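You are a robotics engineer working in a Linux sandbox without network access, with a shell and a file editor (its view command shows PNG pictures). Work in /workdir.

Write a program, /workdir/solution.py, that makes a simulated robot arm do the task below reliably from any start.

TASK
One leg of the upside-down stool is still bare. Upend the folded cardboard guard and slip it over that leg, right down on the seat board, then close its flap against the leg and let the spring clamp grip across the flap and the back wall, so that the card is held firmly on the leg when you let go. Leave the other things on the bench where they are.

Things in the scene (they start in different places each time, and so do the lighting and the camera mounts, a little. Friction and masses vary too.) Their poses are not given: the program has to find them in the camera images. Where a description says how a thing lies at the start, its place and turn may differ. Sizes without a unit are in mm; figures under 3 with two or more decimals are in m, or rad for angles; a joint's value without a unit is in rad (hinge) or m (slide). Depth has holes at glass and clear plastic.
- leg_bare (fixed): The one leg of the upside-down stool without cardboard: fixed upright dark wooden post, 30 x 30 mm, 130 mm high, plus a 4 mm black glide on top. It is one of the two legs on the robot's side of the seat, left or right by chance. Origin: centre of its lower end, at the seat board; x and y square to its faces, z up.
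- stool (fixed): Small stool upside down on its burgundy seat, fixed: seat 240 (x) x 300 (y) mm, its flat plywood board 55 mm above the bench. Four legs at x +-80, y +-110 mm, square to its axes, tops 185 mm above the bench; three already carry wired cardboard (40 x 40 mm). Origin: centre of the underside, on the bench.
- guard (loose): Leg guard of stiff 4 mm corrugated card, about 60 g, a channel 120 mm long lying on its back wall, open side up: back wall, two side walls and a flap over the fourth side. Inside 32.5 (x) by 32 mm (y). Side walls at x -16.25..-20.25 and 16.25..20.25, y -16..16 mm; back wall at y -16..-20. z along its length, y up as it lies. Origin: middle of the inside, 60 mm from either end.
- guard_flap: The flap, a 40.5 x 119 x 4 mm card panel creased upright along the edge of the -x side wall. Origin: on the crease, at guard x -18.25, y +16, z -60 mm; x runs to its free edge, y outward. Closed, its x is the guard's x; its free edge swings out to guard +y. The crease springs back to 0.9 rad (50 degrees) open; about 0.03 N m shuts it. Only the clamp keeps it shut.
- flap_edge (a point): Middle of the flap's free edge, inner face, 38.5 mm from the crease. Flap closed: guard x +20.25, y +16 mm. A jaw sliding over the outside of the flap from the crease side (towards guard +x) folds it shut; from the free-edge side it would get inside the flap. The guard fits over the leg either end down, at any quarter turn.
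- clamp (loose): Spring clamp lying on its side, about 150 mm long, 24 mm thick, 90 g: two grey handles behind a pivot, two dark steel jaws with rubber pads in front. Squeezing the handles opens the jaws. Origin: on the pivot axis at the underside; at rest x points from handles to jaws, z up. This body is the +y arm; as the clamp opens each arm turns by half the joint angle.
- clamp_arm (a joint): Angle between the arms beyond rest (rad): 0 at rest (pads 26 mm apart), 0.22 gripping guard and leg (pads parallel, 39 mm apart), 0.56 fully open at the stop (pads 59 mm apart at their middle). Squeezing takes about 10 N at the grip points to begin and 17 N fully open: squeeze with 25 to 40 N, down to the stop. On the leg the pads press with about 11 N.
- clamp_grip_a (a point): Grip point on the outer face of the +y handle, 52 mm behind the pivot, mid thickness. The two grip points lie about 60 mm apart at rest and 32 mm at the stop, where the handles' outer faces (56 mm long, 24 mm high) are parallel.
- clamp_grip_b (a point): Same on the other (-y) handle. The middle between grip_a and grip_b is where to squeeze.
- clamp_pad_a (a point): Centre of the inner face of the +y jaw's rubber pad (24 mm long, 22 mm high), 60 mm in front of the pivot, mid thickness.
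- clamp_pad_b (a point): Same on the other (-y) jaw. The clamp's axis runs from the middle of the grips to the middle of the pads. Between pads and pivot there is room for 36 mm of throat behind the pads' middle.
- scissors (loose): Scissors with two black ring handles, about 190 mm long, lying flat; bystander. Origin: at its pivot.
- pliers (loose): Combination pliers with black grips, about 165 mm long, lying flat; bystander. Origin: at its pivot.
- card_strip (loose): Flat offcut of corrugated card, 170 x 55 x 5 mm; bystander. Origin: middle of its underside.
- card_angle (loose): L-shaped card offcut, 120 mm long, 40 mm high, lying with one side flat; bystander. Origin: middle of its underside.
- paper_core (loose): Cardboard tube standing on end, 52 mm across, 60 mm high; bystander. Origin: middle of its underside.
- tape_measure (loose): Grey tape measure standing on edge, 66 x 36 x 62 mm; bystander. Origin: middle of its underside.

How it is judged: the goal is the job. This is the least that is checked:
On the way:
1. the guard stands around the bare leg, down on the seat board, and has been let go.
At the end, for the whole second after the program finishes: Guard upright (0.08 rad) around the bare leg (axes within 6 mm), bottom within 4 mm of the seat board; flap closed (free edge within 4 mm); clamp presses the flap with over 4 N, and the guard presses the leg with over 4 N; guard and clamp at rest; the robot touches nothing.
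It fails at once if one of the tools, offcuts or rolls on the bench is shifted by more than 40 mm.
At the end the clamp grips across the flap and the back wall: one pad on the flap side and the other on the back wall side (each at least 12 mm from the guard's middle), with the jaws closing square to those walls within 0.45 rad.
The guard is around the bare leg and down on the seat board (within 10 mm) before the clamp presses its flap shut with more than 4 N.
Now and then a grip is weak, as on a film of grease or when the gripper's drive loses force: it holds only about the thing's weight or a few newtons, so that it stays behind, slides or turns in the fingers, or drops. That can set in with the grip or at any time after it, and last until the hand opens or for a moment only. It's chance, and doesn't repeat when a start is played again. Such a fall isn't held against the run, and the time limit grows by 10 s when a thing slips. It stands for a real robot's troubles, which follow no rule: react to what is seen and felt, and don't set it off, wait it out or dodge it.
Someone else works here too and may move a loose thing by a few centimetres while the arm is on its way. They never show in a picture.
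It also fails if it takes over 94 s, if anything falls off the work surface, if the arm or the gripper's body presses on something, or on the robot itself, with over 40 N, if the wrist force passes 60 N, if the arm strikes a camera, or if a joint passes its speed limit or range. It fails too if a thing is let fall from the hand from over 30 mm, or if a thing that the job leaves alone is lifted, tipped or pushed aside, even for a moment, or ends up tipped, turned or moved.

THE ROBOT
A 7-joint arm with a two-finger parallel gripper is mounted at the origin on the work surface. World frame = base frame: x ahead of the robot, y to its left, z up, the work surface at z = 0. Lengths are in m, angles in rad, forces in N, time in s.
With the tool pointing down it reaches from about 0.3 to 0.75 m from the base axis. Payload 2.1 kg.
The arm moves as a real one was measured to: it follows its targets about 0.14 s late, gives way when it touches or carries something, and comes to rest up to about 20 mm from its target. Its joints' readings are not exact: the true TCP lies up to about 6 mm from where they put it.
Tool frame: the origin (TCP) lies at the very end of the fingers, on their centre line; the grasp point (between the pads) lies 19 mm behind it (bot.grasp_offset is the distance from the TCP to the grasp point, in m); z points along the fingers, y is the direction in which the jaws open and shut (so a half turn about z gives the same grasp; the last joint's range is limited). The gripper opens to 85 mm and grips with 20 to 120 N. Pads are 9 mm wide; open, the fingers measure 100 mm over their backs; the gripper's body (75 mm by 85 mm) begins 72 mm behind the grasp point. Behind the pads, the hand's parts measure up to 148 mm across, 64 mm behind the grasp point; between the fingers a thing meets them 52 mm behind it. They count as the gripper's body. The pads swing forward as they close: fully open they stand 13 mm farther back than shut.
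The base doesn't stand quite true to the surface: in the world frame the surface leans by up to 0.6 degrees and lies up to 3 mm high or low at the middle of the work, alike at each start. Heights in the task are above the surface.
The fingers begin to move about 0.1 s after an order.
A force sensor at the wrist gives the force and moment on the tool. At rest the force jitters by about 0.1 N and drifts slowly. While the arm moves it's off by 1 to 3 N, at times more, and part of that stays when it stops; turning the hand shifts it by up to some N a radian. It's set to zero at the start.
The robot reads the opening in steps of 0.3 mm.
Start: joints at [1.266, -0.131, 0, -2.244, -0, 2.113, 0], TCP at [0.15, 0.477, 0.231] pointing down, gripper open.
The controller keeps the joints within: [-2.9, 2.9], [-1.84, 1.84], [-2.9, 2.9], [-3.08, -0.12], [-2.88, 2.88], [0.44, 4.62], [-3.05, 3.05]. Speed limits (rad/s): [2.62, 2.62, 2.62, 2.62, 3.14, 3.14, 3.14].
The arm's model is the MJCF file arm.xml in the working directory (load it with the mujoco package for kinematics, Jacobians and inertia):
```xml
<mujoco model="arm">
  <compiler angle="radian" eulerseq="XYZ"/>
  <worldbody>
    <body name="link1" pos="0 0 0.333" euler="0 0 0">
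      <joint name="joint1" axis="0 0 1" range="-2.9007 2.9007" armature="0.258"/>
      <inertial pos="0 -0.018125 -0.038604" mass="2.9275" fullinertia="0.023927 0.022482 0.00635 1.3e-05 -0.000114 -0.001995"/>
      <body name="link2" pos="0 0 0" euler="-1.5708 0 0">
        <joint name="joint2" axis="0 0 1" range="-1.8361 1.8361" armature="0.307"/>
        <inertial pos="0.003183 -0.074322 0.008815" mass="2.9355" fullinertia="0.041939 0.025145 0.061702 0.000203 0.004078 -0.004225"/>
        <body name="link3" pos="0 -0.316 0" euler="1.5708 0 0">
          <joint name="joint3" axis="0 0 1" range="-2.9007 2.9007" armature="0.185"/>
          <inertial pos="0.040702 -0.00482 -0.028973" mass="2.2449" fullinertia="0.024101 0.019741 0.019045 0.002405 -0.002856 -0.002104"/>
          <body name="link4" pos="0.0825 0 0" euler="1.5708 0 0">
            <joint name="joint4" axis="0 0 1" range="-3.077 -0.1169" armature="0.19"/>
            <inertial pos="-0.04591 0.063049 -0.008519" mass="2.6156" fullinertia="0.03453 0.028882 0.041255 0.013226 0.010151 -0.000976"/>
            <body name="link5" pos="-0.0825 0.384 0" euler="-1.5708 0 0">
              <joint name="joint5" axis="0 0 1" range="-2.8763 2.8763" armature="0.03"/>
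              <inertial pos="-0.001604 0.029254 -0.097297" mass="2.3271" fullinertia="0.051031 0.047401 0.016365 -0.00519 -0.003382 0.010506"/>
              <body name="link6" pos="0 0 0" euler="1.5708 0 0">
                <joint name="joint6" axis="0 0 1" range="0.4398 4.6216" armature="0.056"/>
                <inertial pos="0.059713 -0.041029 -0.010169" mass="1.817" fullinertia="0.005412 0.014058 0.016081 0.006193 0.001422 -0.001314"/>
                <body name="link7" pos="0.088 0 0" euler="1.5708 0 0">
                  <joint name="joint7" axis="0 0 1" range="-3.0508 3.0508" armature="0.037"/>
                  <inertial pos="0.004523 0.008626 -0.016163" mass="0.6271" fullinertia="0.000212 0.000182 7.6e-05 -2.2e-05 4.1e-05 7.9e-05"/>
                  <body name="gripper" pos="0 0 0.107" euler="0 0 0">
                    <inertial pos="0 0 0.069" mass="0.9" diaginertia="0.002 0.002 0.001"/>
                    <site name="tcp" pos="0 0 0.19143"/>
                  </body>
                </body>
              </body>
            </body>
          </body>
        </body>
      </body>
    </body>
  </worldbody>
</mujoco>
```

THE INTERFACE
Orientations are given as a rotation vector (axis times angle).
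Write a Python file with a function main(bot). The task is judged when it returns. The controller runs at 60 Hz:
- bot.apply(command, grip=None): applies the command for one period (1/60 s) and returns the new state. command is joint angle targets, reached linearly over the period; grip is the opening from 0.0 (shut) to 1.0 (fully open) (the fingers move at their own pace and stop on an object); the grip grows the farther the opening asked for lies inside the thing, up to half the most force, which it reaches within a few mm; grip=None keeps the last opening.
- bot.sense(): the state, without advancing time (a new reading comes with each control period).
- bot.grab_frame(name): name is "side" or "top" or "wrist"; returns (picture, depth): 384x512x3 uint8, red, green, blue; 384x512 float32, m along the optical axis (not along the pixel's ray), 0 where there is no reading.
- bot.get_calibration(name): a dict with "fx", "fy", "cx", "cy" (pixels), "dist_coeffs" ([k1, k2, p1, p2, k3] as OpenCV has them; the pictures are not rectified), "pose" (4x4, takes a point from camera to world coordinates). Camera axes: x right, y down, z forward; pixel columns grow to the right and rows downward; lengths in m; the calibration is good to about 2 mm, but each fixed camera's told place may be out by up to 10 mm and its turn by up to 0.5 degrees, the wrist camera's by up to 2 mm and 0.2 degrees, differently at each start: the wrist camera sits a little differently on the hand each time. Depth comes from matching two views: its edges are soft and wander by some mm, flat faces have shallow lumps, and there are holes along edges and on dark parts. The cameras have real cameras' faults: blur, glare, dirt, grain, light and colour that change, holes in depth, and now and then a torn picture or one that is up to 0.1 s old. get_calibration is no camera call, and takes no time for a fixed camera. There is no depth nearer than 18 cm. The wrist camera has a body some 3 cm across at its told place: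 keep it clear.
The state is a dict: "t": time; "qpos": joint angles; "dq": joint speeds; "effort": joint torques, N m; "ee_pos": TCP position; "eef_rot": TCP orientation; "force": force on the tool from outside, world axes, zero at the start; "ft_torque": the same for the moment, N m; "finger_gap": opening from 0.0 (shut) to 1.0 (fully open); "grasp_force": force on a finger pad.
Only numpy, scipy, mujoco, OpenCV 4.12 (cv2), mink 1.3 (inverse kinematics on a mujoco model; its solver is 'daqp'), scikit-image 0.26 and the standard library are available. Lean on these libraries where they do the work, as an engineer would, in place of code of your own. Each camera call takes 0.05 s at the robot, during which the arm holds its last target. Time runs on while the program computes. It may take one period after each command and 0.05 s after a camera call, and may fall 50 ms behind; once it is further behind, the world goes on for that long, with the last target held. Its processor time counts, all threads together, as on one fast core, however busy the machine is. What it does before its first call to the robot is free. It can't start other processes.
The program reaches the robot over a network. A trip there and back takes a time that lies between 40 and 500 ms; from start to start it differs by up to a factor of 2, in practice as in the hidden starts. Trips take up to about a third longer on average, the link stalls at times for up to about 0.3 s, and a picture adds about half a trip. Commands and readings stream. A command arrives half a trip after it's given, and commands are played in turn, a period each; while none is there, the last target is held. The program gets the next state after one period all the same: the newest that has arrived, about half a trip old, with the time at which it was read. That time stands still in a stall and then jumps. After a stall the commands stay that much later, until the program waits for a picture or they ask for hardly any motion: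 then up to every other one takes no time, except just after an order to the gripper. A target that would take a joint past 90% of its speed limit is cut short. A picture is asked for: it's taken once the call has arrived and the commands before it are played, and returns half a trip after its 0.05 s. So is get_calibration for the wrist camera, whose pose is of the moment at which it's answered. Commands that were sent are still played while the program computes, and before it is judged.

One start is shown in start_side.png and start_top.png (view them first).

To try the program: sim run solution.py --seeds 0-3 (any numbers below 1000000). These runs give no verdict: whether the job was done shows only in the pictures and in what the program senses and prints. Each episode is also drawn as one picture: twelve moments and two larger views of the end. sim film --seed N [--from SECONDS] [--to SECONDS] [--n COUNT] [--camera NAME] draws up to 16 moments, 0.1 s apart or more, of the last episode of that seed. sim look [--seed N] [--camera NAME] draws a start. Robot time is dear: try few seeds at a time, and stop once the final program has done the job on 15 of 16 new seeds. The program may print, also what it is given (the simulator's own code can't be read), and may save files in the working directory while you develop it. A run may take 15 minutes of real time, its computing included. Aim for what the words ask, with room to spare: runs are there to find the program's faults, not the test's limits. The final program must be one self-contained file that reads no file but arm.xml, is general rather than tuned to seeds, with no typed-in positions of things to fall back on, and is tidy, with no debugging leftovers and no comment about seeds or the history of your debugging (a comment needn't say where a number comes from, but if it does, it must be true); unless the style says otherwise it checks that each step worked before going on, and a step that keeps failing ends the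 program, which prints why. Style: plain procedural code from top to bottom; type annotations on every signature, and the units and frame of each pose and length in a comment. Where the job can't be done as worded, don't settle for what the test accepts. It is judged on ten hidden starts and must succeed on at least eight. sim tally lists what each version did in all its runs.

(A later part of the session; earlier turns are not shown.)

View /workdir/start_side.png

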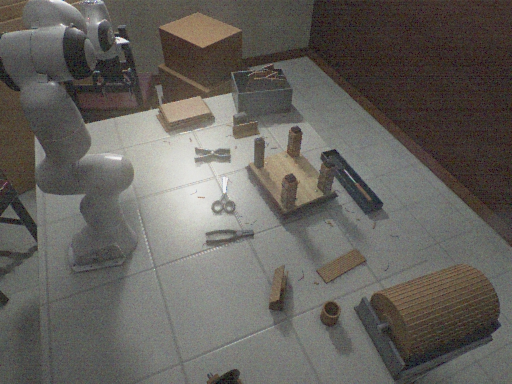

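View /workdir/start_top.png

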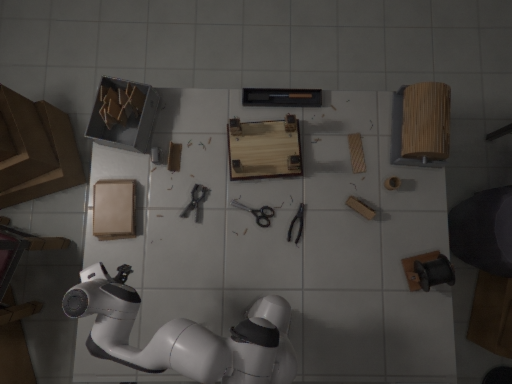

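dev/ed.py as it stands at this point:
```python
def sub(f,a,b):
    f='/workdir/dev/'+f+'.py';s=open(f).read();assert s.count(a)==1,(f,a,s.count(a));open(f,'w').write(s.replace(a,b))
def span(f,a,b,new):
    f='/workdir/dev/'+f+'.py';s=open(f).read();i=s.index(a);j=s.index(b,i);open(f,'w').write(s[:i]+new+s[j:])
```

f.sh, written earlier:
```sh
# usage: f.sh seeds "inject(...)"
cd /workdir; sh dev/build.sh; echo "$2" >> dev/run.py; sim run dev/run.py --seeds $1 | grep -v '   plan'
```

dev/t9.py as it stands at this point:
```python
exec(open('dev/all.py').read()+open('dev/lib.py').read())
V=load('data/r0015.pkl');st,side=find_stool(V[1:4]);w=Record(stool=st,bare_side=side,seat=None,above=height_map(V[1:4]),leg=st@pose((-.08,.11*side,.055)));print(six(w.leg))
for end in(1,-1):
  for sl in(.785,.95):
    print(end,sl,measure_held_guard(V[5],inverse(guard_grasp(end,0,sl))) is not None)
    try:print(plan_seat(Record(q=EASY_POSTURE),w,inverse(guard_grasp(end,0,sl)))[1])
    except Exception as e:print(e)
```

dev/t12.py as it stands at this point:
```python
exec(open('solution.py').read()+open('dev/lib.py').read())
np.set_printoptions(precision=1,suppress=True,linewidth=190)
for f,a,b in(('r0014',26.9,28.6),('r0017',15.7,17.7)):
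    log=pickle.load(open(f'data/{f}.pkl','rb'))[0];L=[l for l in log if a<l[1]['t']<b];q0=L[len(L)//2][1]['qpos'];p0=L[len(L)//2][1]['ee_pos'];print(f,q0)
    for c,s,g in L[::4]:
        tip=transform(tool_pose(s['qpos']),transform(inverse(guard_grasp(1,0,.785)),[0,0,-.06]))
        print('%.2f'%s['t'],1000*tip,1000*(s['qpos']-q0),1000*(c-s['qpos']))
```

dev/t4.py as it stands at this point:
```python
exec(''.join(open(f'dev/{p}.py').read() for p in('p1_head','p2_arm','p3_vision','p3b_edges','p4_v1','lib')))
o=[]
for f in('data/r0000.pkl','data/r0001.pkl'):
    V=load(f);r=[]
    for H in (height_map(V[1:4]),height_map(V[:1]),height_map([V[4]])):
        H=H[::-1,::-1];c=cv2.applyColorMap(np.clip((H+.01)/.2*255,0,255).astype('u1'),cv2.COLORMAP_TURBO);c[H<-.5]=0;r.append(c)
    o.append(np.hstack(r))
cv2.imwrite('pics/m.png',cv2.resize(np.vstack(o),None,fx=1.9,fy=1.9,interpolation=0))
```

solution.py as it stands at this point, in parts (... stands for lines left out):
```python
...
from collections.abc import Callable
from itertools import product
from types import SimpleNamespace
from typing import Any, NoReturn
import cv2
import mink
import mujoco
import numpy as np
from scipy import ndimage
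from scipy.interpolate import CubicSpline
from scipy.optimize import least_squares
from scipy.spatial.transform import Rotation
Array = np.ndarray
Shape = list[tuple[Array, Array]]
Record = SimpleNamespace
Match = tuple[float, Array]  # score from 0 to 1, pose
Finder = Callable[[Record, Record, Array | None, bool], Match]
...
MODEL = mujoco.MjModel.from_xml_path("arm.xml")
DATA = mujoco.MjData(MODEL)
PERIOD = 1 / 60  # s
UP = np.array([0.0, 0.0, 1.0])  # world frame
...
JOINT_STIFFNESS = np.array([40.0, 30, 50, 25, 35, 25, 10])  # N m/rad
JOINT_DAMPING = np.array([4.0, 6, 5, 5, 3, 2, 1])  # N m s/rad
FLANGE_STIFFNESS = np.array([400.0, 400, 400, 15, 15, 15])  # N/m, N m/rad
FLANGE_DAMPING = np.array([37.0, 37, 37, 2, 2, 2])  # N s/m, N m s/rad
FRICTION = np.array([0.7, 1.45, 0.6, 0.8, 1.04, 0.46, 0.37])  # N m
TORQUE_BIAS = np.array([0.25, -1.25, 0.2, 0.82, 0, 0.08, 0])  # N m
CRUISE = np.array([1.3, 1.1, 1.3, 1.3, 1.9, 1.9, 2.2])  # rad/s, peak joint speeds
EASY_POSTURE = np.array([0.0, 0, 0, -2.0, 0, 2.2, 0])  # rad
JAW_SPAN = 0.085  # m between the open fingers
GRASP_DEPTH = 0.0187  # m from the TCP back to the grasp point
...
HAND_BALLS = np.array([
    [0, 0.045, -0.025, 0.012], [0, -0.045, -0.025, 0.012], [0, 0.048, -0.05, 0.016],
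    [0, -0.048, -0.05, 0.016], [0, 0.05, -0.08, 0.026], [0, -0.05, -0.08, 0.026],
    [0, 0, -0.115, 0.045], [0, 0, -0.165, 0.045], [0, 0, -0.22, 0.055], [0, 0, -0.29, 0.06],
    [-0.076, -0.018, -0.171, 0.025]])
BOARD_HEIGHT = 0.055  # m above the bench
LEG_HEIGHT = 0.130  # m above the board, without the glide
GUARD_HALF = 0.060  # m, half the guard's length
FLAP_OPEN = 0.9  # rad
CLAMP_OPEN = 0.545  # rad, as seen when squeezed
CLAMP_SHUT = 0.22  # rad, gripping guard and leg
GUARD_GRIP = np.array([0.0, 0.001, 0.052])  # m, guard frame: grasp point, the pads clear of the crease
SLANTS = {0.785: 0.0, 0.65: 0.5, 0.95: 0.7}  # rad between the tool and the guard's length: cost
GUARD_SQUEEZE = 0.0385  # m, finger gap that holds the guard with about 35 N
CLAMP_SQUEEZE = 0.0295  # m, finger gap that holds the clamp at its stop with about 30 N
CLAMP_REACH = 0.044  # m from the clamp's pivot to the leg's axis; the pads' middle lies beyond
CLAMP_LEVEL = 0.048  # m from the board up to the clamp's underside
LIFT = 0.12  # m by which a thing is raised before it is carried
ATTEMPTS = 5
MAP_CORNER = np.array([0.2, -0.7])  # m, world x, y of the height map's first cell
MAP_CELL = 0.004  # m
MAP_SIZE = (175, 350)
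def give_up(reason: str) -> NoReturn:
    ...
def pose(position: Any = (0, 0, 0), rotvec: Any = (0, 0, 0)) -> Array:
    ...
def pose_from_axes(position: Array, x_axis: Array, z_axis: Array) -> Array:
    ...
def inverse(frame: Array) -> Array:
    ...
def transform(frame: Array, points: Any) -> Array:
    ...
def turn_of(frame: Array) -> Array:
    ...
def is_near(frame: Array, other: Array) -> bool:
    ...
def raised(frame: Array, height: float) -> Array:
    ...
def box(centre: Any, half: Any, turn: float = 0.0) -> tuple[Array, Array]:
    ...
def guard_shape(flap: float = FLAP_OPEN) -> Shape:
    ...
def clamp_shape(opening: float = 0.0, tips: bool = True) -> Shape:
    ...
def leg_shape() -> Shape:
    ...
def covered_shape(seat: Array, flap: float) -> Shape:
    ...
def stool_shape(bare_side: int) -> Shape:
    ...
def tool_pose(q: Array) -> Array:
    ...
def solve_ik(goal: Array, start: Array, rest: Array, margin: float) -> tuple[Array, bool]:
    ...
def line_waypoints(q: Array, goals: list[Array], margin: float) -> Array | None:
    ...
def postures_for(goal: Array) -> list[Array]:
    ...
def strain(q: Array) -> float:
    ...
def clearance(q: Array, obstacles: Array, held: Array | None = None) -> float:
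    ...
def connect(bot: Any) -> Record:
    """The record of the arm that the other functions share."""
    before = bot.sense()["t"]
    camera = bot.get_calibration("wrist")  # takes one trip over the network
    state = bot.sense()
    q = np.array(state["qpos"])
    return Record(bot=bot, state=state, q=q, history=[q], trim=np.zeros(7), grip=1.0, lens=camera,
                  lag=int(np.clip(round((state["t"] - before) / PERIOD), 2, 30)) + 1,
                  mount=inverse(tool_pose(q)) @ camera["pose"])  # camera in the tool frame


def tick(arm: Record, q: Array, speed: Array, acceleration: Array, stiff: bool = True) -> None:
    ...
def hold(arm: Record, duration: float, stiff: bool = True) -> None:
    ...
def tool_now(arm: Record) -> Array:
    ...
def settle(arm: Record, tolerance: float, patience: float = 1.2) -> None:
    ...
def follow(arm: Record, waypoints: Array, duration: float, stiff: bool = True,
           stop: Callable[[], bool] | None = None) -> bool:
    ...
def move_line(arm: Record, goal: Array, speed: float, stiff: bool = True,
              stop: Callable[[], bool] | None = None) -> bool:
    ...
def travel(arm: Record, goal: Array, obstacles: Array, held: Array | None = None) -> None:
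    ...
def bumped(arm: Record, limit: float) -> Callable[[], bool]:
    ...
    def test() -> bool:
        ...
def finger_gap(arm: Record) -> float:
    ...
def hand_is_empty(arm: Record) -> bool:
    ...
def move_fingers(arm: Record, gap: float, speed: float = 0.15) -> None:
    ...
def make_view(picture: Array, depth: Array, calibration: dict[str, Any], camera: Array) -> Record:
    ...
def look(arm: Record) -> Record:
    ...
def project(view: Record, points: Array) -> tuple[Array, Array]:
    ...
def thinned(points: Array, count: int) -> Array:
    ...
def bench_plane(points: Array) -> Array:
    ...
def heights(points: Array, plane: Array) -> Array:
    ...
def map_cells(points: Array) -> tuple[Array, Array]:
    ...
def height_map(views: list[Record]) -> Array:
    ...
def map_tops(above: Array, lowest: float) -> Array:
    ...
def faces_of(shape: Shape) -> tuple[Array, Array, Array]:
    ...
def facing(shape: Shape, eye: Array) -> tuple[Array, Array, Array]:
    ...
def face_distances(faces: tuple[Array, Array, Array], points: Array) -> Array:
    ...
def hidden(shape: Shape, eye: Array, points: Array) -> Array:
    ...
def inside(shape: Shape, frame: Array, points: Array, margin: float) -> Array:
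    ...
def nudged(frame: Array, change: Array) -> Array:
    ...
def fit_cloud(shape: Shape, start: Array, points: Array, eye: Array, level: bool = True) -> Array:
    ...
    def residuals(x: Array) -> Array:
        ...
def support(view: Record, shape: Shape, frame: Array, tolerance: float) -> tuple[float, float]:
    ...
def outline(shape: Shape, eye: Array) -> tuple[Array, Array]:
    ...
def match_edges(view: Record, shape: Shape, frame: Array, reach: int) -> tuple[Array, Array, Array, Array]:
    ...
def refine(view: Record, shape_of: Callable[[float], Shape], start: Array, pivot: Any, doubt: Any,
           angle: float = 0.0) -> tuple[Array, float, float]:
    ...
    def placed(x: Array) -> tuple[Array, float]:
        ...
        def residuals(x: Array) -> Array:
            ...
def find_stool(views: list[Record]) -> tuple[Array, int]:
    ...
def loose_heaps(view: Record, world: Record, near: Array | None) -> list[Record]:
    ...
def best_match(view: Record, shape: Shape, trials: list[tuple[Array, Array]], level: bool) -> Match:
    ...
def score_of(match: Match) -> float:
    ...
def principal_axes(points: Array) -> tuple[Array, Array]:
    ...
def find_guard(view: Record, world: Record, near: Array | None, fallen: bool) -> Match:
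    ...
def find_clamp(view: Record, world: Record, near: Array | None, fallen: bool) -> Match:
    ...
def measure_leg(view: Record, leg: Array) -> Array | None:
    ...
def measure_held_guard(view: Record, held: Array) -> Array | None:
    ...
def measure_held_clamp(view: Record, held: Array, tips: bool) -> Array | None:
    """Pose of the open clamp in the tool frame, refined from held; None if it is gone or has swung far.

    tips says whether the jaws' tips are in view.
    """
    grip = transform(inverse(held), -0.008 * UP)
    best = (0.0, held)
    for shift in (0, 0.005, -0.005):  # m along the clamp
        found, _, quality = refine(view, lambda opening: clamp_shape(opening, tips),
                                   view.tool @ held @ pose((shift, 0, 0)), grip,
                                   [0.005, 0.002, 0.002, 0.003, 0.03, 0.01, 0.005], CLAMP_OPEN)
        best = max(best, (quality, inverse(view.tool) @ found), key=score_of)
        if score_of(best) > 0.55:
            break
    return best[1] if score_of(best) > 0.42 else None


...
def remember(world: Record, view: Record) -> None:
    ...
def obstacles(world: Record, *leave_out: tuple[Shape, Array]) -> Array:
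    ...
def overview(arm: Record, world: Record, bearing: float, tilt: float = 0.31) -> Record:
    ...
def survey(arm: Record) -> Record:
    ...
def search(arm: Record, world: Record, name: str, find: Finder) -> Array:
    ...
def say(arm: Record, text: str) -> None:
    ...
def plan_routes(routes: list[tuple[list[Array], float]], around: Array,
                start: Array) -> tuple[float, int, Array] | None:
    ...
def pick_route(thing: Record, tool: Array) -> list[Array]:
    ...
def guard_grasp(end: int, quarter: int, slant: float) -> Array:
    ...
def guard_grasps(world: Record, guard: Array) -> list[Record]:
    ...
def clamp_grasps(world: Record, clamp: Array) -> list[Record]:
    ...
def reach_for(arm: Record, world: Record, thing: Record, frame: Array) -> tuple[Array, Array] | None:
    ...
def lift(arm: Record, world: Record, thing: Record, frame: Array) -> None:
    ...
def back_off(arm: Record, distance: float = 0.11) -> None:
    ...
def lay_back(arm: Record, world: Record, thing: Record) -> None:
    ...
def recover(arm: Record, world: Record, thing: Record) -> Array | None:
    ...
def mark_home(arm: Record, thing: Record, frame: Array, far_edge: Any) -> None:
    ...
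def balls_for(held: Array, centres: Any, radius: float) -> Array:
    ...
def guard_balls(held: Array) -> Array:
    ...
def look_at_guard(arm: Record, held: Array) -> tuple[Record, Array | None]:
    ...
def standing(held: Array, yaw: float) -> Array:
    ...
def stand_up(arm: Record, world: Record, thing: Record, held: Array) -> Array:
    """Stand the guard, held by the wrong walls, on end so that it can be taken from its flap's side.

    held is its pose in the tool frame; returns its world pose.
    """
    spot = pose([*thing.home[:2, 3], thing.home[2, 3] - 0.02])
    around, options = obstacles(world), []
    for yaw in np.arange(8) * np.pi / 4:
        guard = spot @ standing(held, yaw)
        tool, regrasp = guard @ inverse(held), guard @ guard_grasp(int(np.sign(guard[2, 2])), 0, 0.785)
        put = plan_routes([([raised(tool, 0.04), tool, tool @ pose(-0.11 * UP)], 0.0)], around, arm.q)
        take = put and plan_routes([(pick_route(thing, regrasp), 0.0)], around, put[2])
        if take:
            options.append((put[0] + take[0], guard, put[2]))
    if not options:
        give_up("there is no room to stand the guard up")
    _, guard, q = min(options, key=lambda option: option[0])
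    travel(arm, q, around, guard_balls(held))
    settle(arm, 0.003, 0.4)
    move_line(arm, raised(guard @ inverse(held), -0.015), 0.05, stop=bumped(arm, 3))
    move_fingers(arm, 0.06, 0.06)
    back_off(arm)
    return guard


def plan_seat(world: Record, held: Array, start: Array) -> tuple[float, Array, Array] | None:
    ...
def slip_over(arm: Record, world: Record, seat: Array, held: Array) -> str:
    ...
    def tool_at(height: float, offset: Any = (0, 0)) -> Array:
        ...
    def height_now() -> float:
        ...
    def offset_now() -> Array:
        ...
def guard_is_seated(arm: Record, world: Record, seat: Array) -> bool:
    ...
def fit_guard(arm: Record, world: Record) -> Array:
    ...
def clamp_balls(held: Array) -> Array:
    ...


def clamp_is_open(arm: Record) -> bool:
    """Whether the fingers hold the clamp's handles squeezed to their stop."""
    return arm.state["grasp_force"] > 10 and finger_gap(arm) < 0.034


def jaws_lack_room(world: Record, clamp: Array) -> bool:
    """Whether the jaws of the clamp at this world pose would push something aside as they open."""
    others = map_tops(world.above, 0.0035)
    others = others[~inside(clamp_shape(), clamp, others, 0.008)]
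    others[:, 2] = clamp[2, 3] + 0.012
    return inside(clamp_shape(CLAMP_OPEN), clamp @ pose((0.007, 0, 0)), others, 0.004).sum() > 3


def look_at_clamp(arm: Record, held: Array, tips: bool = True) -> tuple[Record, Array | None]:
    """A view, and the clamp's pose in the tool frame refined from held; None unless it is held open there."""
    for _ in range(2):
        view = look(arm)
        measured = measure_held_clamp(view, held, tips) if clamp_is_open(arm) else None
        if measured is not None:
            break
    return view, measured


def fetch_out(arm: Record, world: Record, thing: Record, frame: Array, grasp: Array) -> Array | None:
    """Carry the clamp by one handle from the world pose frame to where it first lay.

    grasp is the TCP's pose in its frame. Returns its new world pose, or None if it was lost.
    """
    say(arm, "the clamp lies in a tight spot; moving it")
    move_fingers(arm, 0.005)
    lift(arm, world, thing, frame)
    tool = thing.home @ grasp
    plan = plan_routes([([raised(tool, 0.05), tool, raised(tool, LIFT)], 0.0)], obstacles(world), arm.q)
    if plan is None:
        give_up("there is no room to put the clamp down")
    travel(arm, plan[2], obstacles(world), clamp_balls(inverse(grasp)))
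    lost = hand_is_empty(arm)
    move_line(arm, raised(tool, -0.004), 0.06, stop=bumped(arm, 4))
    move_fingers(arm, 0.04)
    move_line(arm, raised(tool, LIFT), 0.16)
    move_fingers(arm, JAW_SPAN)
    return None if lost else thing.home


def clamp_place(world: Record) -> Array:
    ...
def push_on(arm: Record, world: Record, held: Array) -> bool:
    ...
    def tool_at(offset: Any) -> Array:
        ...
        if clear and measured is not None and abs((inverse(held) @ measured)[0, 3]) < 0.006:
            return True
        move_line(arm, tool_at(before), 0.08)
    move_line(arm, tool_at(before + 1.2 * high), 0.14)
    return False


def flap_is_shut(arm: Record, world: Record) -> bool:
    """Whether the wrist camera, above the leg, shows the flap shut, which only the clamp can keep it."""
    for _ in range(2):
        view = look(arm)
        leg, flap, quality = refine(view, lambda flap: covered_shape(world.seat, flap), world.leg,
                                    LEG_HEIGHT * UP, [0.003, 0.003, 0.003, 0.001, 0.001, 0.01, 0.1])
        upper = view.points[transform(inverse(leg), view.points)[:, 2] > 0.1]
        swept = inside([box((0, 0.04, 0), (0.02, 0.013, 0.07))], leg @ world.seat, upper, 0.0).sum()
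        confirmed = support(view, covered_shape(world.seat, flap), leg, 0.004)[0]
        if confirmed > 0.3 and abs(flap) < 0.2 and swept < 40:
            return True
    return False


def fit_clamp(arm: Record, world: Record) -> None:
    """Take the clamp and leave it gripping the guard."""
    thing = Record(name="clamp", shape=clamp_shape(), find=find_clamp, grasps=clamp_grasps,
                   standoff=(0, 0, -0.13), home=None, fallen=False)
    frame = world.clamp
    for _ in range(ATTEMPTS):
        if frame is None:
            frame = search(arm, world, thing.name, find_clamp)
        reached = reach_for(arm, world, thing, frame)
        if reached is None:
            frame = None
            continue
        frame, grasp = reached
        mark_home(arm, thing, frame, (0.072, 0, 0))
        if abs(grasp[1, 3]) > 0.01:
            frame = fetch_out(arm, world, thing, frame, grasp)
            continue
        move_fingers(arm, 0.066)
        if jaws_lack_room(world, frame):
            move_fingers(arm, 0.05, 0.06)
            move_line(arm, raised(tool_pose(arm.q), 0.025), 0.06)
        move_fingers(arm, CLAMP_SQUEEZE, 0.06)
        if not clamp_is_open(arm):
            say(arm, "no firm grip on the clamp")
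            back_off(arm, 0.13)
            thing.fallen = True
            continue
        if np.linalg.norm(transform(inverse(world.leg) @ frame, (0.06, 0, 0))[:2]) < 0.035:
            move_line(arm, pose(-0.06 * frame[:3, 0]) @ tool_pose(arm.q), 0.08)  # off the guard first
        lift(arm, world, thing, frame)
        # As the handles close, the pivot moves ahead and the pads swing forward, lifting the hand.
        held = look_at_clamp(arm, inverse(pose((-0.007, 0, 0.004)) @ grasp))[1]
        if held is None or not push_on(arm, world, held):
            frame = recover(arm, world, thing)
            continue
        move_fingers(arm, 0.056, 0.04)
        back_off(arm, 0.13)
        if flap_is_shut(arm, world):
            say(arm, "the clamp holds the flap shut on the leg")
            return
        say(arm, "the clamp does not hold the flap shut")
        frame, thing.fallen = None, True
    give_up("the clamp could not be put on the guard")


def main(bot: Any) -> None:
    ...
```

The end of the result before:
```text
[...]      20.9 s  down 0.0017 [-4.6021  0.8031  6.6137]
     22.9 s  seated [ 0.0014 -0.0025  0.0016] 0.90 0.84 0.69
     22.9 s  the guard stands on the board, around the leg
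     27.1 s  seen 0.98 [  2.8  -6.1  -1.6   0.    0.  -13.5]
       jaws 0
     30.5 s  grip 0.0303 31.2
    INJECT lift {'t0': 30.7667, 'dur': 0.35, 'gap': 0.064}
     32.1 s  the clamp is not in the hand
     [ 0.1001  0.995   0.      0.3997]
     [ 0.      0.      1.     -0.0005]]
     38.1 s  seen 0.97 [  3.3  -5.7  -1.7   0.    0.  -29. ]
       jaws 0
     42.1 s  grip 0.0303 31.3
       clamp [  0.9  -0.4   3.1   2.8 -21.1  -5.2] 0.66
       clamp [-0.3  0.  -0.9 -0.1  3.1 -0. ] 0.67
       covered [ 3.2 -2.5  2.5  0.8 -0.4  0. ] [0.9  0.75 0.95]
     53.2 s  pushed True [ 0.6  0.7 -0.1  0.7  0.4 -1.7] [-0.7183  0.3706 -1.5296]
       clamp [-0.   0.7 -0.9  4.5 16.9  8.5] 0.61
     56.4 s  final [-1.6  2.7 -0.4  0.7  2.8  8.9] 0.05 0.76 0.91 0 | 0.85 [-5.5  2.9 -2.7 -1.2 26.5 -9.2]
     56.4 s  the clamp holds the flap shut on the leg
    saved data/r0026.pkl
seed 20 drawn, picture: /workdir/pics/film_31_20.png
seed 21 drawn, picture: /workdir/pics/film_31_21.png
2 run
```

```bash
cd /workdir; cat > dev/t16.py <<'E'
exec(open('solution.py').read()+open('dev/lib.py').read())
for f,thr in(('r0027',9),('r0025',9)):
    log=pickle.load(open(f'data/{f}.pkl','rb'))[0]
    for c,s,g in log:
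        if np.linalg.norm(s['force'])>thr:print(f,'%.2f %.1f %.1f'%(s['t'],g*85,s['finger_gap']*85),s['force'],1000*s['ee_pos'])
for f in sorted(glob.glob('data/r*'))[2:]:
    V=load(f);v=V[-1]
    if v.t<36:continue
    st,side=find_stool(V[1:4]);leg=st@pose((-.08,.11*side,.055))
    if np.linalg.norm(transform(inverse(leg),v.tool[:3,3])[:2])>.12 or v.tool[2,3]>.27 or v.tool[2,3]<.2:continue
    P=transform(inverse(leg),v.points);P=P[(abs(P[:,:2]).max(1)<.035)&(P[:,2]>.11)];leg=leg@pose([*np.median(P[P[:,2]>np.median(P[:,2])],0)[:2],np.median(P[:,2])-.13]);o=[]
    for fl in(0,np.pi):
        seat=pose((0,0,.06),(fl,0,0));L,a,q=refine(v,lambda a:covered_shape(seat,a),leg,.13*UP,[0.003, 0.003, 0.003, 0.001, 0.001, 0.01, 0.1])
        P=transform(inverse(L),v.points);P=P[(abs(P[:,:2]).max(1)<.06)&(P[:,2]>.1)];G=transform(inverse(seat),P);r=abs(P[:,:2]).max(1)
        o.append('%.2f y%.1f ring%.1f top%.1f'%(a,1000*np.percentile(G[G[:,0]>0,1],98),1000*np.median(P[(r>.017)&(r<.02),2]),1000*np.median(P[(r>.011)&(r<.014),2])))
    print(f[5:10],*o)
E
OMP_NUM_THREADS=1 OPENBLAS_NUM_THREADS=1 python dev/t16.py
```

```text
r0027 22.32 38.5 39.0 [ 1.26 -1.65 12.32] [573.93  71.05 154.46]
r0027 22.33 38.5 39.0 [ 0.45 -1.53 11.84] [574.04  70.91 154.45]
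r0027 29.97 52.2 62.2 [-2.78 -0.81  9.96] [ 433.61 -357.98    3.04]
r0027 30.50 29.5 30.8 [-2.17  0.12  9.16] [ 436.47 -359.42    8.41]
r0027 42.80 52.2 62.2 [-2.73  1.39 12.55] [ 306.42 -234.91    3.65]
r0027 42.82 51.2 61.1 [-3.53  3.44 19.05] [ 306.56 -235.1     3.76]
r0027 42.83 50.2 60.3 [-3.79  2.86 18.95] [ 306.81 -235.38    3.96]
r0027 42.85 49.2 59.2 [-3.87  3.09 17.78] [ 307.1  -235.69    4.2 ]
r0027 42.87 48.2 58.1 [-3.44  2.25 17.08] [ 307.4  -236.      4.45]
r0027 42.88 47.3 57.3 [-2.97  2.48 16.44] [ 307.67 -236.31    4.68]
r0027 42.90 46.3 56.2 [-3.05  2.66 16.82] [ 307.92 -236.61    4.9 ]
r0027 42.92 45.3 55.4 [-2.9   2.71 17.91] [ 308.16 -236.89    5.1 ]
r0027 42.93 44.3 54.3 [-3.33  2.89 18.06] [ 308.39 -237.17    5.3 ]
r0027 42.95 43.3 53.2 [-3.56  3.12 18.5 ] [ 308.63 -237.45    5.5 ]
r0027 42.97 42.3 52.4 [-3.62  2.91 18.63] [ 308.87 -237.72    5.7 ]
r0027 42.98 41.3 51.3 [-3.31  2.8  18.92] [ 309.1  -237.98    5.89]
r0027 43.00 40.4 50.5 [-3.16  3.03 19.15] [ 309.33 -238.24    6.08]
r0027 43.02 39.4 49.4 [-3.29  2.94 19.74] [ 309.55 -238.48    6.26]
r0027 43.03 38.4 48.3 [-3.2   2.59 19.81] [ 309.78 -238.72    6.43]
r0027 43.05 37.4 47.5 [-3.34  2.72 20.24] [ 309.99 -238.95    6.61]
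r0027 43.07 36.4 46.4 [-3.17  2.74 20.34] [ 310.21 -239.17    6.78]
r0027 43.08 35.4 45.5 [-3.37  2.62 20.58] [ 310.43 -239.38    6.94]
r0027 43.10 34.4 44.5 [-3.27  2.68 20.95] [ 310.65 -239.59    7.1 ]
r0027 43.12 33.4 43.4 [-3.08  2.45 20.58] [ 310.86 -239.79    7.26]
r0027 43.13 32.5 42.5 [-3.35  2.22 20.84] [ 311.07 -239.98    7.41]
r0027 43.15 31.5 41.5 [-3.24  2.35 20.64] [ 311.28 -240.18    7.56]
r0027 43.17 30.5 40.6 [-3.39  2.3  20.64] [ 311.48 -240.37    7.7 ]
r0027 43.18 29.5 39.5 [-3.02  2.37 20.62] [ 311.69 -240.56    7.85]
r0027 43.20 29.5 38.5 [-3.21  2.08 20.  ] [ 311.89 -240.75    7.99]
r0027 43.22 29.5 37.6 [-2.67  1.89 18.87] [ 312.09 -240.94    8.12]
r0027 43.23 29.5 36.5 [-2.95  1.59 19.16] [ 312.26 -241.1     8.23]
r0027 43.25 29.5 35.7 [-2.93  1.88 19.59] [ 312.43 -241.26    8.34]
r0027 43.27 29.5 34.6 [-3.04  1.76 19.52] [ 312.61 -241.41    8.44]
r0027 43.28 29.5 33.5 [-2.92  1.67 19.06] [ 312.78 -241.54    8.54]
r0027 43.30 29.5 32.7 [-3.15  1.87 19.64] [ 312.94 -241.64    8.63]
r0027 43.32 29.5 31.6 [-3.13  1.83 19.93] [ 313.11 -241.74    8.72]
r0027 43.33 29.5 30.8 [-5.72  3.82 26.79] [ 313.28 -241.84    8.8 ]
r0027 43.35 29.5 30.3 [-6.47  5.16 27.06] [ 313.37 -241.94    8.9 ]
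r0027 43.37 29.5 30.3 [-4.95  4.68 22.53] [ 313.39 -242.01    8.96]
r0027 43.38 29.5 30.3 [-5.05  3.99 19.6 ] [ 313.42 -242.      8.99]
r0027 43.40 29.5 30.3 [-5.62  3.1  19.47] [ 313.45 -241.97    9.  ]
r0027 43.42 29.5 30.3 [-5.82  2.86 19.4 ] [ 313.45 -241.95    8.99]
r0027 43.43 29.5 30.3 [-5.5   2.9  19.37] [ 313.45 -241.95    8.99]
r0027 43.45 29.5 30.3 [-5.6   2.97 19.25] [ 313.45 -241.95    8.99]
r0027 43.47 29.5 30.3 [-5.64  2.91 19.27] [ 313.45 -241.95    8.99]
r0027 43.48 29.5 30.3 [-5.47  2.68 19.36] [ 313.45 -241.95    8.99]
r0027 43.50 29.5 30.3 [-5.46  2.89 19.37] [ 313.45 -241.95    8.99]
r0027 43.52 29.5 30.3 [-5.61  3.04 19.4 ] [ 313.45 -241.95    8.99]
r0027 43.53 29.5 30.3 [-3.55  2.77 20.58] [ 313.35 -241.91    8.95]
r0027 43.55 29.5 30.3 [-2.86  2.61 20.93] [ 313.32 -241.89    8.93]
r0027 43.57 29.5 30.3 [-2.77  2.27 20.87] [ 313.33 -241.88    8.93]
r0027 43.58 29.5 30.3 [-3.24  1.58 19.79] [ 313.35 -241.85    8.94]
r0027 43.60 29.5 30.3 [-3.02 -0.23 16.4 ] [ 313.37 -241.81    8.96]
r0027 43.62 29.5 30.3 [-0.97 -1.93 10.93] [ 313.34 -241.76    8.98]
r0025 19.63 38.5 39.0 [-2.65  0.39 15.71] [653.88 109.   154.72]
r0025 46.17 5.0 6.0 [-17.11  10.13  55.53] [ 448.27 -280.18    6.76]
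r0025 46.33 5.0 6.0 [-4.92  2.81 15.28] [ 450.94 -281.27    6.97]
r0025 46.38 9.7 6.0 [-2.48  2.29 10.49] [ 451.07 -281.68    6.96]
r0025 46.39 12.0 6.0 [-2.09  2.04  9.45] [ 451.1  -281.8     6.97]
r0025 46.41 14.3 6.0 [-2.26  2.    9.33] [ 451.14 -281.88    6.98]
r0002 -0.02 y17.8 ring119.4 top129.7 -0.00 y18.5 ring119.4 top129.7
r0003 0.04 y18.9 ring119.7 top129.7 -0.02 y17.6 ring119.7 top129.7
r0004 0.04 y18.8 ring119.7 top129.7 -0.01 y17.3 ring119.6 top129.7
r0005 0.09 y19.0 ring119.6 top129.6 -0.03 y17.4 ring119.6 top129.6
r0006 0.02 y18.5 ring119.7 top129.7 -0.02 y17.3 ring119.7 top129.8
r0008 0.01 y17.4 ring119.8 top129.5 0.03 y19.0 ring119.7 top129.5
r0009 0.03 y18.6 ring119.7 top129.7 0.23 y17.7 ring119.6 top129.6
r0010 0.10 y18.9 ring119.6 top129.6 0.31 y17.5 ring119.7 top129.7
r0011 0.08 y18.3 ring119.8 top129.5 -0.01 y17.3 ring119.8 top129.4
r0012 0.08 y18.6 ring119.7 top129.6 0.22 y17.4 ring119.7 top129.8
r0013 0.02 y18.3 ring119.6 top129.5 -0.00 y18.0 ring119.6 top129.5
r0014 0.04 y18.5 ring119.6 top129.7 -0.02 y18.0 ring119.6 top129.7
r0016 0.10 y21.5 ring119.5 top129.3 -0.01 y18.8 ring119.6 top129.5
r0017 0.00 y18.3 ring119.8 top129.8 0.00 y18.0 ring119.8 top129.8
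r0020 0.02 y18.3 ring119.7 top129.6 0.02 y18.7 ring119.8 top129.8
r0021 0.02 y18.6 ring119.9 top129.7 -0.05 y18.3 ring119.8 top129.7
r0022 0.11 y19.6 ring119.7 top129.5 0.06 y16.9 ring119.8 top129.6
r0023 0.05 y18.3 ring119.7 top129.6 0.18 y18.8 ring119.5 top129.5
r0024 0.03 y19.2 ring119.7 top129.6 0.08 y18.6 ring119.6 top129.5
r0025 0.01 y18.7 ring119.7 top129.6 0.01 y19.2 ring119.7 top129.6
r0026 0.04 y18.7 ring119.6 top129.5 0.02 y18.6 ring119.4 top129.3
r0027 0.14 y18.6 ring119.9 top129.6 0.27 y17.7 ring120.0 top129.7
```

```bash
cd /workdir/dev; python - <<'E'
from ed import *
span('p5_steps','def jaws_lack_room','def look_at_clamp','')
span('p5_steps','        move_fingers(arm, 0.066)','        # As the handles close','''        # The squeeze is finished off the bench, where the opening jaws cannot push anything aside.
        move_fingers(arm, 0.066)
        move_fingers(arm, 0.048, 0.06)
        on_guard = np.linalg.norm(transform(inverse(world.leg) @ frame, (0.06, 0, 0))[:2]) < 0.035
        if not on_guard:
            move_line(arm, raised(tool_pose(arm.q), 0.02), 0.06)
        move_fingers(arm, CLAMP_SQUEEZE, 0.06)
        say(arm, f"grip {finger_gap(arm):.4f} {arm.state['grasp_force']:.1f}")  #DBG
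        if not clamp_is_open(arm):
            say(arm, "no firm grip on the clamp")
            move_line(arm, frame @ grasp, 0.03, stop=bumped(arm, 4))
            move_fingers(arm, 0.066, 0.06)
            back_off(arm, 0.13)
            thing.fallen = True
            continue
        if on_guard:
            move_line(arm, pose(-0.05 * frame[:3, 0]) @ tool_pose(arm.q), 0.06)
        lift(arm, world, thing, frame)
''')
sub('p5_steps','''        # As the handles close, the pivot moves ahead and the pads swing forward, lifting the hand.''','''        # As the handles close, the pivot moves ahead and the finger pads carry the clamp forward.''')
sub('p5_steps','inverse(pose((-0.007, 0, 0.004)) @ grasp)','inverse(pose((-0.007, 0, 0.003)) @ grasp)')
sub('p5_steps','raised(tool, -0.004), 0.06, stop','raised(tool, -0.002), 0.03, stop')
sub('p5_steps','raised(guard @ inverse(held), -0.015), 0.05, stop','raised(guard @ inverse(held), -0.012), 0.035, stop')
sub('p4_find','''for shift in (0, 0.005, -0.005):  # m along the clamp''','''for shift in ((0, 0, 0), (0, 0, 0.004), (0.005, 0, 0), (-0.005, 0, 0), (0, 0, -0.005)):  # m, clamp frame''')
sub('p4_find','pose((shift, 0, 0)), grip','pose(shift), grip')
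span('p5_steps','def flap_is_shut','def fit_clamp','''def job_is_done(arm: Record, world: Record) -> bool:
    """Whether the wrist camera, above the leg, shows the guard still down and its flap shut.

    Only the clamp can keep the flap shut.
    """
    for _ in range(2):
        view = look(arm)
        leg = refine(view, lambda _: covered_shape(world.seat, 0.0), world.leg, LEG_HEIGHT * UP,
                     [0.003, 0.003, 0.003, 0.001, 0.001, 0.01, 1])[0]
        points = transform(inverse(leg), view.points)  # m, leg's frame
        radius = np.abs(points[:, :2]).max(1)
        upper = (radius < 0.06) & (points[:, 2] > 0.1)
        rim = points[upper & (radius > 0.017) & (radius < 0.02), 2]
        card = transform(inverse(world.seat), points[upper])  # m, guard's frame
        flap = card[card[:, 0] > 0, 1]
        if min(len(rim), len(flap)) < 30:
            continue
        sc, cl = find_clamp(view, world, None, True)  #DBG
        say(arm, f"final rim {np.median(rim):.4f} flap {np.percentile(flap, 96):.4f} | {sc:.2f} {six(inverse(clamp_place(world)) @ cl)}")  #DBG
        if abs(np.median(rim) - 2 * GUARD_HALF) < 0.004 and np.percentile(flap, 96) < 0.0235:
            return True
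    return False


''')
sub('p5_steps','if flap_is_shut(arm, world):','if job_is_done(arm, world):')
span('p2_arm','    before = bot.sense()["t"]','    q = np.array(state','''    trips = []
    for _ in range(3):
        before = bot.sense()["t"]
        camera = bot.get_calibration("wrist")  # takes one trip over the network
        trips.append(bot.sense()["t"] - before)
    state = bot.sense()
''')
sub('p2_arm','round((state["t"] - before) / PERIOD), 2, 30)) + 1,','round(np.median(trips) / PERIOD), 2, 30)) + 1,  # periods')
E
cd ..; cat >> dev/rec.py <<'E'
def fail_once(fn,nth,val):
    old=globals()[fn];n=[0]
    def new(*a,**k):
        r=old(*a,**k);n[0]+=1
        if n[0]==nth:print('FORCED',fn);return val(r)
        return r
    globals()[fn]=new
E
sh dev/f.sh 22 "fail_once('job_is_done',1,lambda r:False)" | grep -v '   held\|arch'; sh dev/f.sh 23 "fail_once('look_at_clamp',3,lambda r:(r[0],None))" | grep -v '   held\|arch';  sh dev/f.sh 24-25 "inject('slip_over',1,3.3,.8,.0414)" | grep -v '   held\|   clamp \[\|arch'
```

```text
seed 22: ran (56.02 s, 5.5 s of it while the program computed)
  peaks (forces smoothed over 0.04 s; joint_speed as a share of its limit): {'wrist_N': 5.97, 'joint_speed': 0.69}
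  printed:
    stool widths [0.0363 0.0267] -1
    guard 0.83 [ 0.4846 -0.3931  0.0203]
    clamp 0.86 [ 0.4614  0.3675 -0.0004]
      7.9 s  seen 0.96 [-4.   0.7 -2.   0.   5.3  0. ]
     10.4 s  grip 0.0390 30.3
     11.8 s  holding the guard
       leg [-2.  -2.   2.6  1.4 -1.2  0.1] 0.76 0.93
     18.1 s  peck [ 0.     -0.0015] 0.1146 [-0.0523  0.253  -0.415 ]
     20.1 s  down 0.0008 [-1.311   0.7554  1.2589]
     22.1 s  seated [ 0.0058  0.0008 -0.0003] 0.96 0.74 0.72
     22.4 s  seated [ 0.0057  0.0008 -0.0002] 0.96 0.74 0.74
     [-0.8045 -0.5939 -0.0124 -0.1679]
     [-0.0178  0.0032  0.9998  0.1128]]
     27.6 s  seen 0.00 [ 219.3 -577.7 -107.1  -21.4   -6.3 2206.5]
     [ 0.3746  0.9266 -0.0347 -0.1785]
     [ 0.0487  0.0177  0.9987  0.1134]]
     [ 0.5579 -0.8298  0.014  -0.1709]
     [-0.0013  0.016   0.9999  0.1138]]
     [ 0.5579 -0.8298  0.014  -0.1709]
     [-0.0013  0.016   0.9999  0.1138]]
     [ 0.5579 -0.8298  0.014  -0.1709]
     [-0.0013  0.016   0.9999  0.1138]]
     38.8 s  seen 0.00 [  586.9   186.7  -116.1    -4.6   -20.9 -2549.7]
     [ 0.5751  0.817  -0.0433 -0.1751]
     [-0.0014 -0.0519 -0.9987  0.1121]]
     [-0.5372  0.8276 -0.1628 -0.1735]
     [-0.0058  0.1894  0.9819  0.1118]]
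     46.0 s  seen 0.00 [-590.6 -189.6  -80.7 -187.1   48.5  566. ]
     [ 0.8076 -0.4614  0.3672  0.4033]
     [ 0.516   0.8544 -0.0615  0.0124]]
     [ 0.5457 -0.8371 -0.0383 -0.1774]
     [ 0.002  -0.0444  0.999   0.1128]]
     [ 0.5457 -0.8371 -0.0383 -0.1774]
     [ 0.002  -0.0444  0.999   0.1128]]
     [-0.7114  0.5983 -0.3687  0.357 ]
     [ 0.6448  0.7644 -0.0038  0.0014]]
     54.4 s  giving up: the guard lies where the hand cannot take it
    saved data/r0028.pkl
seed 22 drawn, picture: /workdir/pics/film_32_22.png
1 run
seed 23: ran (65.93 s, 3.15 s of it while the program computed)
  peaks (forces smoothed over 0.04 s; joint_speed as a share of its limit): {'wrist_N': 16.05, 'joint_speed': 0.57}; upsets: ['guard was moved 27 mm at 7.8 s']
  printed:
    stool widths [0.0367 0.0269] -1
    guard 0.84 [0.4854 0.4179 0.0204]
    clamp 0.79 [ 0.4462 -0.3472  0.003 ]
      9.0 s  seen 0.93 [ 16.9  -2.2 -16.7   0.  -15.5   0. ]
     10.1 s  seen 0.90 [ 0.6  0.6 -0.2  0.  -3.7  0. ]
     12.6 s  grip 0.0390 29.3
     14.0 s  holding the guard
       leg [-3.5 -0.7 -3.8 -1.7 -0.4  0.1] 0.67 0.93
     20.7 s  peck [ 0.     -0.0015] 0.1138 [-1.9649 -0.7826  0.0076]
     22.7 s  down 0.0038 [-4.2038  0.1526  3.8922]
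     24.7 s  seated [ 0.0018 -0.0021  0.0019] 0.90 0.89 0.69
     24.7 s  the guard stands on the board, around the leg
     26.8 s  seen 0.96 [-1.4 -2.2  0.8  0.   0.  -4. ]
     31.1 s  grip 0.0300 29.6
       clamp [ -0.5  -2.7   0.3  10.7  -1.1 -44.8] 0.66
       clamp [-0.2  0.  -0.6  2.3  3.2  0.3] 0.67
       covered [ 2.3 -2.   2.   0.1  0.   0. ] [0.91 0.76 0.98]
     38.8 s  pushed True [-0.1  0.9  0.9 -0.9  1.3  0.5] [-2.2415  0.619  -1.1126]
       clamp [ 0.1  0.6 -0.1  1.7 12.6  7.3] 0.7
    FORCED look_at_clamp
     41.3 s  the clamp has shifted in the fingers; laying it back
     48.2 s  seen 0.98 [ -0.    0.7   0.    0.    0.  -31.7]
     53.4 s  grip 0.0300 29.4
       clamp [  0.2  -0.7   0.6   3.6 -10.2  -9. ] 0.64
       clamp [-0.2  0.  -0.1  1.6 -1.8  0.7] 0.67
       covered [-1.2 -0.9 -0.   0.1 -0.  -0. ] [0.78 0.68 0.86]
     60.9 s  pushed True [ 0.4  0.7  0.9 -0.3  2.  -0.8] [-2.1839  0.4735 -0.9123]
       clamp [ 0.5  0.4 -0.8  4.2 24.3  5.8] 0.66
     64.3 s  final rim 0.1195 flap 0.0184 | 0.89 [-4.7  2.4 -4.2 -4.9 36.1  0.3]
     64.3 s  the clamp holds the flap shut on the leg
    saved data/r0029.pkl
seed 23 drawn, picture: /workdir/pics/film_33_23.png
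1 run
seed 24: ran (50.27 s, 4.08 s of it while the program computed)
  peaks (forces smoothed over 0.04 s; joint_speed as a share of its limit): {'wrist_N': 3.48, 'joint_speed': 0.69}; upsets: ['guard was moved 35 mm at 7.4 s']
  printed:
    stool widths [0.0384 0.0276] -1
    guard 0.87 [0.4637 0.3481 0.0157]
    clamp 0.92 [ 0.432  -0.3409 -0.004 ]
      8.7 s  seen 0.91 [-23.4   2.   26.3   0.    3.3   0. ]
      9.8 s  seen 0.88 [-0.4 -0.1 -0.3  0.  -2.2  0. ]
     12.3 s  grip 0.0393 33.1
     13.8 s  holding the guard
    INJECT slip_over {'t0': 19.9083, 'dur': 0.8, 'gap': 0.0414}
       leg [-4.3 -2.7 -0.8 -1.9 -0.1  0.1] 0.67 0.93
     21.0 s  peck [ 0.     -0.0015] 0.1141 [ 0.8814  0.2311 -0.3476]
     22.0 s  the guard did not go over the leg: slipped
     22.0 s  the guard is not in the hand
     23.3 s  seated [-0.0002 -0.0069  0.0014] 0.94 0.89 0.22
     23.6 s  seated [-0.0003 -0.0066  0.0017] 0.94 0.89 0.18
     [ 0.0729  0.9969  0.0283 -0.1596]
     [-0.001  -0.0283  0.9996  0.1116]]
     28.9 s  seen 0.00 [-548.5  203.3 -106.4   28.3   -0.   -73. ]
     [ 0.089   0.9959  0.0146 -0.1587]
     [-0.0077 -0.014   0.9999  0.1117]]
     34.3 s  seen 0.00 [-544.7  209.7 -113.    14.3   -7.1  -89.2]
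     [-0.7641  0.6357  0.1092  0.4077]
     [ 0.6405  0.7678  0.012  -0.003 ]]
     [-0.7641  0.6357  0.1092  0.4077]
     [ 0.6405  0.7678  0.012  -0.003 ]]
     [ 0.0892  0.996   0.0087 -0.1575]
     [-0.0224 -0.0068  0.9997  0.113 ]]
     43.6 s  seen 0.00 [-542.3  207.8 -123.8    7.8  -22.1  -89.4]
     [ 0.0816  0.9966  0.0135 -0.1584]
     [ 0.0031 -0.0138  0.9999  0.112 ]]
     48.9 s  seen 0.00 [-547.6  205.2 -107.5   13.7    3.6  -81.6]
     48.9 s  giving up: the guard could not be put on the leg
    saved data/r0030.pkl
seed 25: ran (54.47 s, 6.79 s of it while the program computed)
  peaks (forces smoothed over 0.04 s; joint_speed as a share of its limit): {'wrist_N': 3.15, 'joint_speed': 0.69}
  printed:
    stool widths [0.0369 0.0284] -1
    guard 0.8 [ 0.4549 -0.3618  0.0237]
    clamp 0.83 [0.4936 0.3838 0.0022]
      8.2 s  seen 0.96 [ 0.3 -0.9 -1.6  0.  -1.8  0. ]
     10.7 s  grip 0.0390 29.5
     12.1 s  holding the guard
    INJECT slip_over {'t0': 18.4667, 'dur': 0.8, 'gap': 0.0414}
       leg [ 4.3  1.7 -2.1 -0.7  0.3  0. ] 0.76 0.88
     20.1 s  peck [ 0.     -0.0015] 0.1157 [-0.0338  0.2242  0.2136]
     21.0 s  the guard did not go over the leg: slipped
     21.0 s  the guard is not in the hand
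     21.9 s  seated [ 0.0006 -0.0012  0.0007] 0.92 0.81 0.27
     22.2 s  seated [ 0.0005 -0.0014  0.0003] 0.91 0.82 0.28
     [ 0.9592 -0.2091 -0.1906  0.3592]
     [ 0.2065  0.9779 -0.0337  0.0176]]
     [ 0.5816 -0.8124 -0.0417 -0.184 ]
     [-0.0096  0.0444 -0.999   0.1162]]
     29.6 s  seen 0.00 [ -396.2  -515.1    97.2 -2948.3  -945.9    -6.9]
     [ 0.9831  0.0034 -0.1828  0.3578]
     [ 0.0052  0.9989  0.0469  0.0229]]
     [ 0.6048 -0.7963 -0.0084 -0.1821]
     [-0.0074  0.005  -1.      0.1153]]
     36.6 s  seen 0.00 [ -381.4  -519.6   115.5 -2970.6 -1000.2     8.5]
     [ 0.9683 -0.1573 -0.1942  0.3585]
     [ 0.16    0.9871 -0.0019  0.0183]]
     [ 0.5855  0.81   -0.0321 -0.1843]
     [ 0.0026  0.0377  0.9993  0.1153]]
     43.1 s  seen 0.79 [   2.6    7.5    0.3 3011.9 -660.7   11.4]
     45.0 s  seen 0.89 [  1.1  -4.9  -0.3   1.5   3.5 212.8]
     47.8 s  seen 0.57 [  11.9   19.4    0.7 1097.3 2931.8   26. ]
     50.4 s  seen 0.50 [   -3.6    13.6     1.1    -5.      1.4 -2513.3]
     52.9 s  seen 0.61 [   6.6   17.1   -1.5    4.    -1.7 -659.9]
     52.9 s  giving up: the guard lies where the hand cannot take it
    saved data/r0031.pkl
seed 24 drawn, picture: /workdir/pics/film_35_24.png
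seed 25 drawn, picture: /workdir/pics/film_35_25.png
2 run
```

```bash
cd /workdir; cat > dev/t17.py <<'E'
exec(open('solution.py').read()+open('dev/lib.py').read())
ims=[]
for f in('r0028','r0025'):
    V=load(f'data/{f}.pkl');st,side=find_stool(V[1:4]);leg=measure_leg(V[6],st@pose((-.08,.11*side,.055)));v=V[8]
    log=pickle.load(open(f'data/{f}.pkl','rb'))[0];print([l[1]['qpos'] for l in log if abs(l[1]['t']-v.t)<.02][:1],[l[1]['qpos'] for l in log if abs(l[1]['t']-V[6].t)<.02][:1])
    S=min((pose((0,0,.06),y*UP)@pose(rotvec=(fl,0,0)) for y in np.arange(4)*np.pi/2 for fl in(0,np.pi)),key=lambda S:-support(v,guard_shape(),leg@S,.008)[0])
    G,a,q=refine(v,guard_shape,leg@S,(0,0,0),[0.002, 0.002, 0.004, 0.01, 0.01, 0.03, 0.1],.9);print(six(inverse(leg@S)@G),a,q)
    L,a2,q=refine(v,lambda a:covered_shape(S,a),leg,.13*UP,[0.005, 0.005, 0.003, 0.002, 0.002, 0.01, 0.05],.9);print(six(inverse(leg)@L),a2,q,support(v,covered_shape(S,a2),L,.004))
    ims.append(draw(v,[(guard_shape(a),G,(0,255,0)),(leg_shape(),leg,(0,255,255))],crop=(150,40,350,260),k=4))
cv2.imwrite('pics/m.png',np.hstack(ims))
E
OMP_NUM_THREADS=1 OPENBLAS_NUM_THREADS=1 python dev/t17.py
```

View /workdir/pics/m.png

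```text
[array([-0.24, -0.18, -0.17, -2.51,  1.25,  2.7 , -1.75])] [array([-0.27, -0.14, -0.17, -2.27,  0.94,  2.57, -1.41])]
[ -0.81  -5.72   0.25 -12.41   6.85  10.7 ] 0.9561559100179022 0.7366940762158267
[ 5.54  0.7   0.62 -4.98  1.77 -3.73] 0.9609606368712751 0.7319688027515993 (0.70995670995671, 0.012987012987012988)
[array([ 0.15, -0.12,  0.14, -2.46, -1.28,  2.74,  1.68])] [array([ 0.07, -0.24,  0.1 , -2.39, -0.86,  2.73,  1.15])]
[-0.11 -3.16  1.2   9.17  8.08  6.98] 0.9053139791320471 0.8231897500730121
[ 1.7  -0.34  2.42 -7.46  0.71 13.  ] 0.8934858762563396 0.8187239597715955 (0.7903225806451613, 0.020161290322580645)
```

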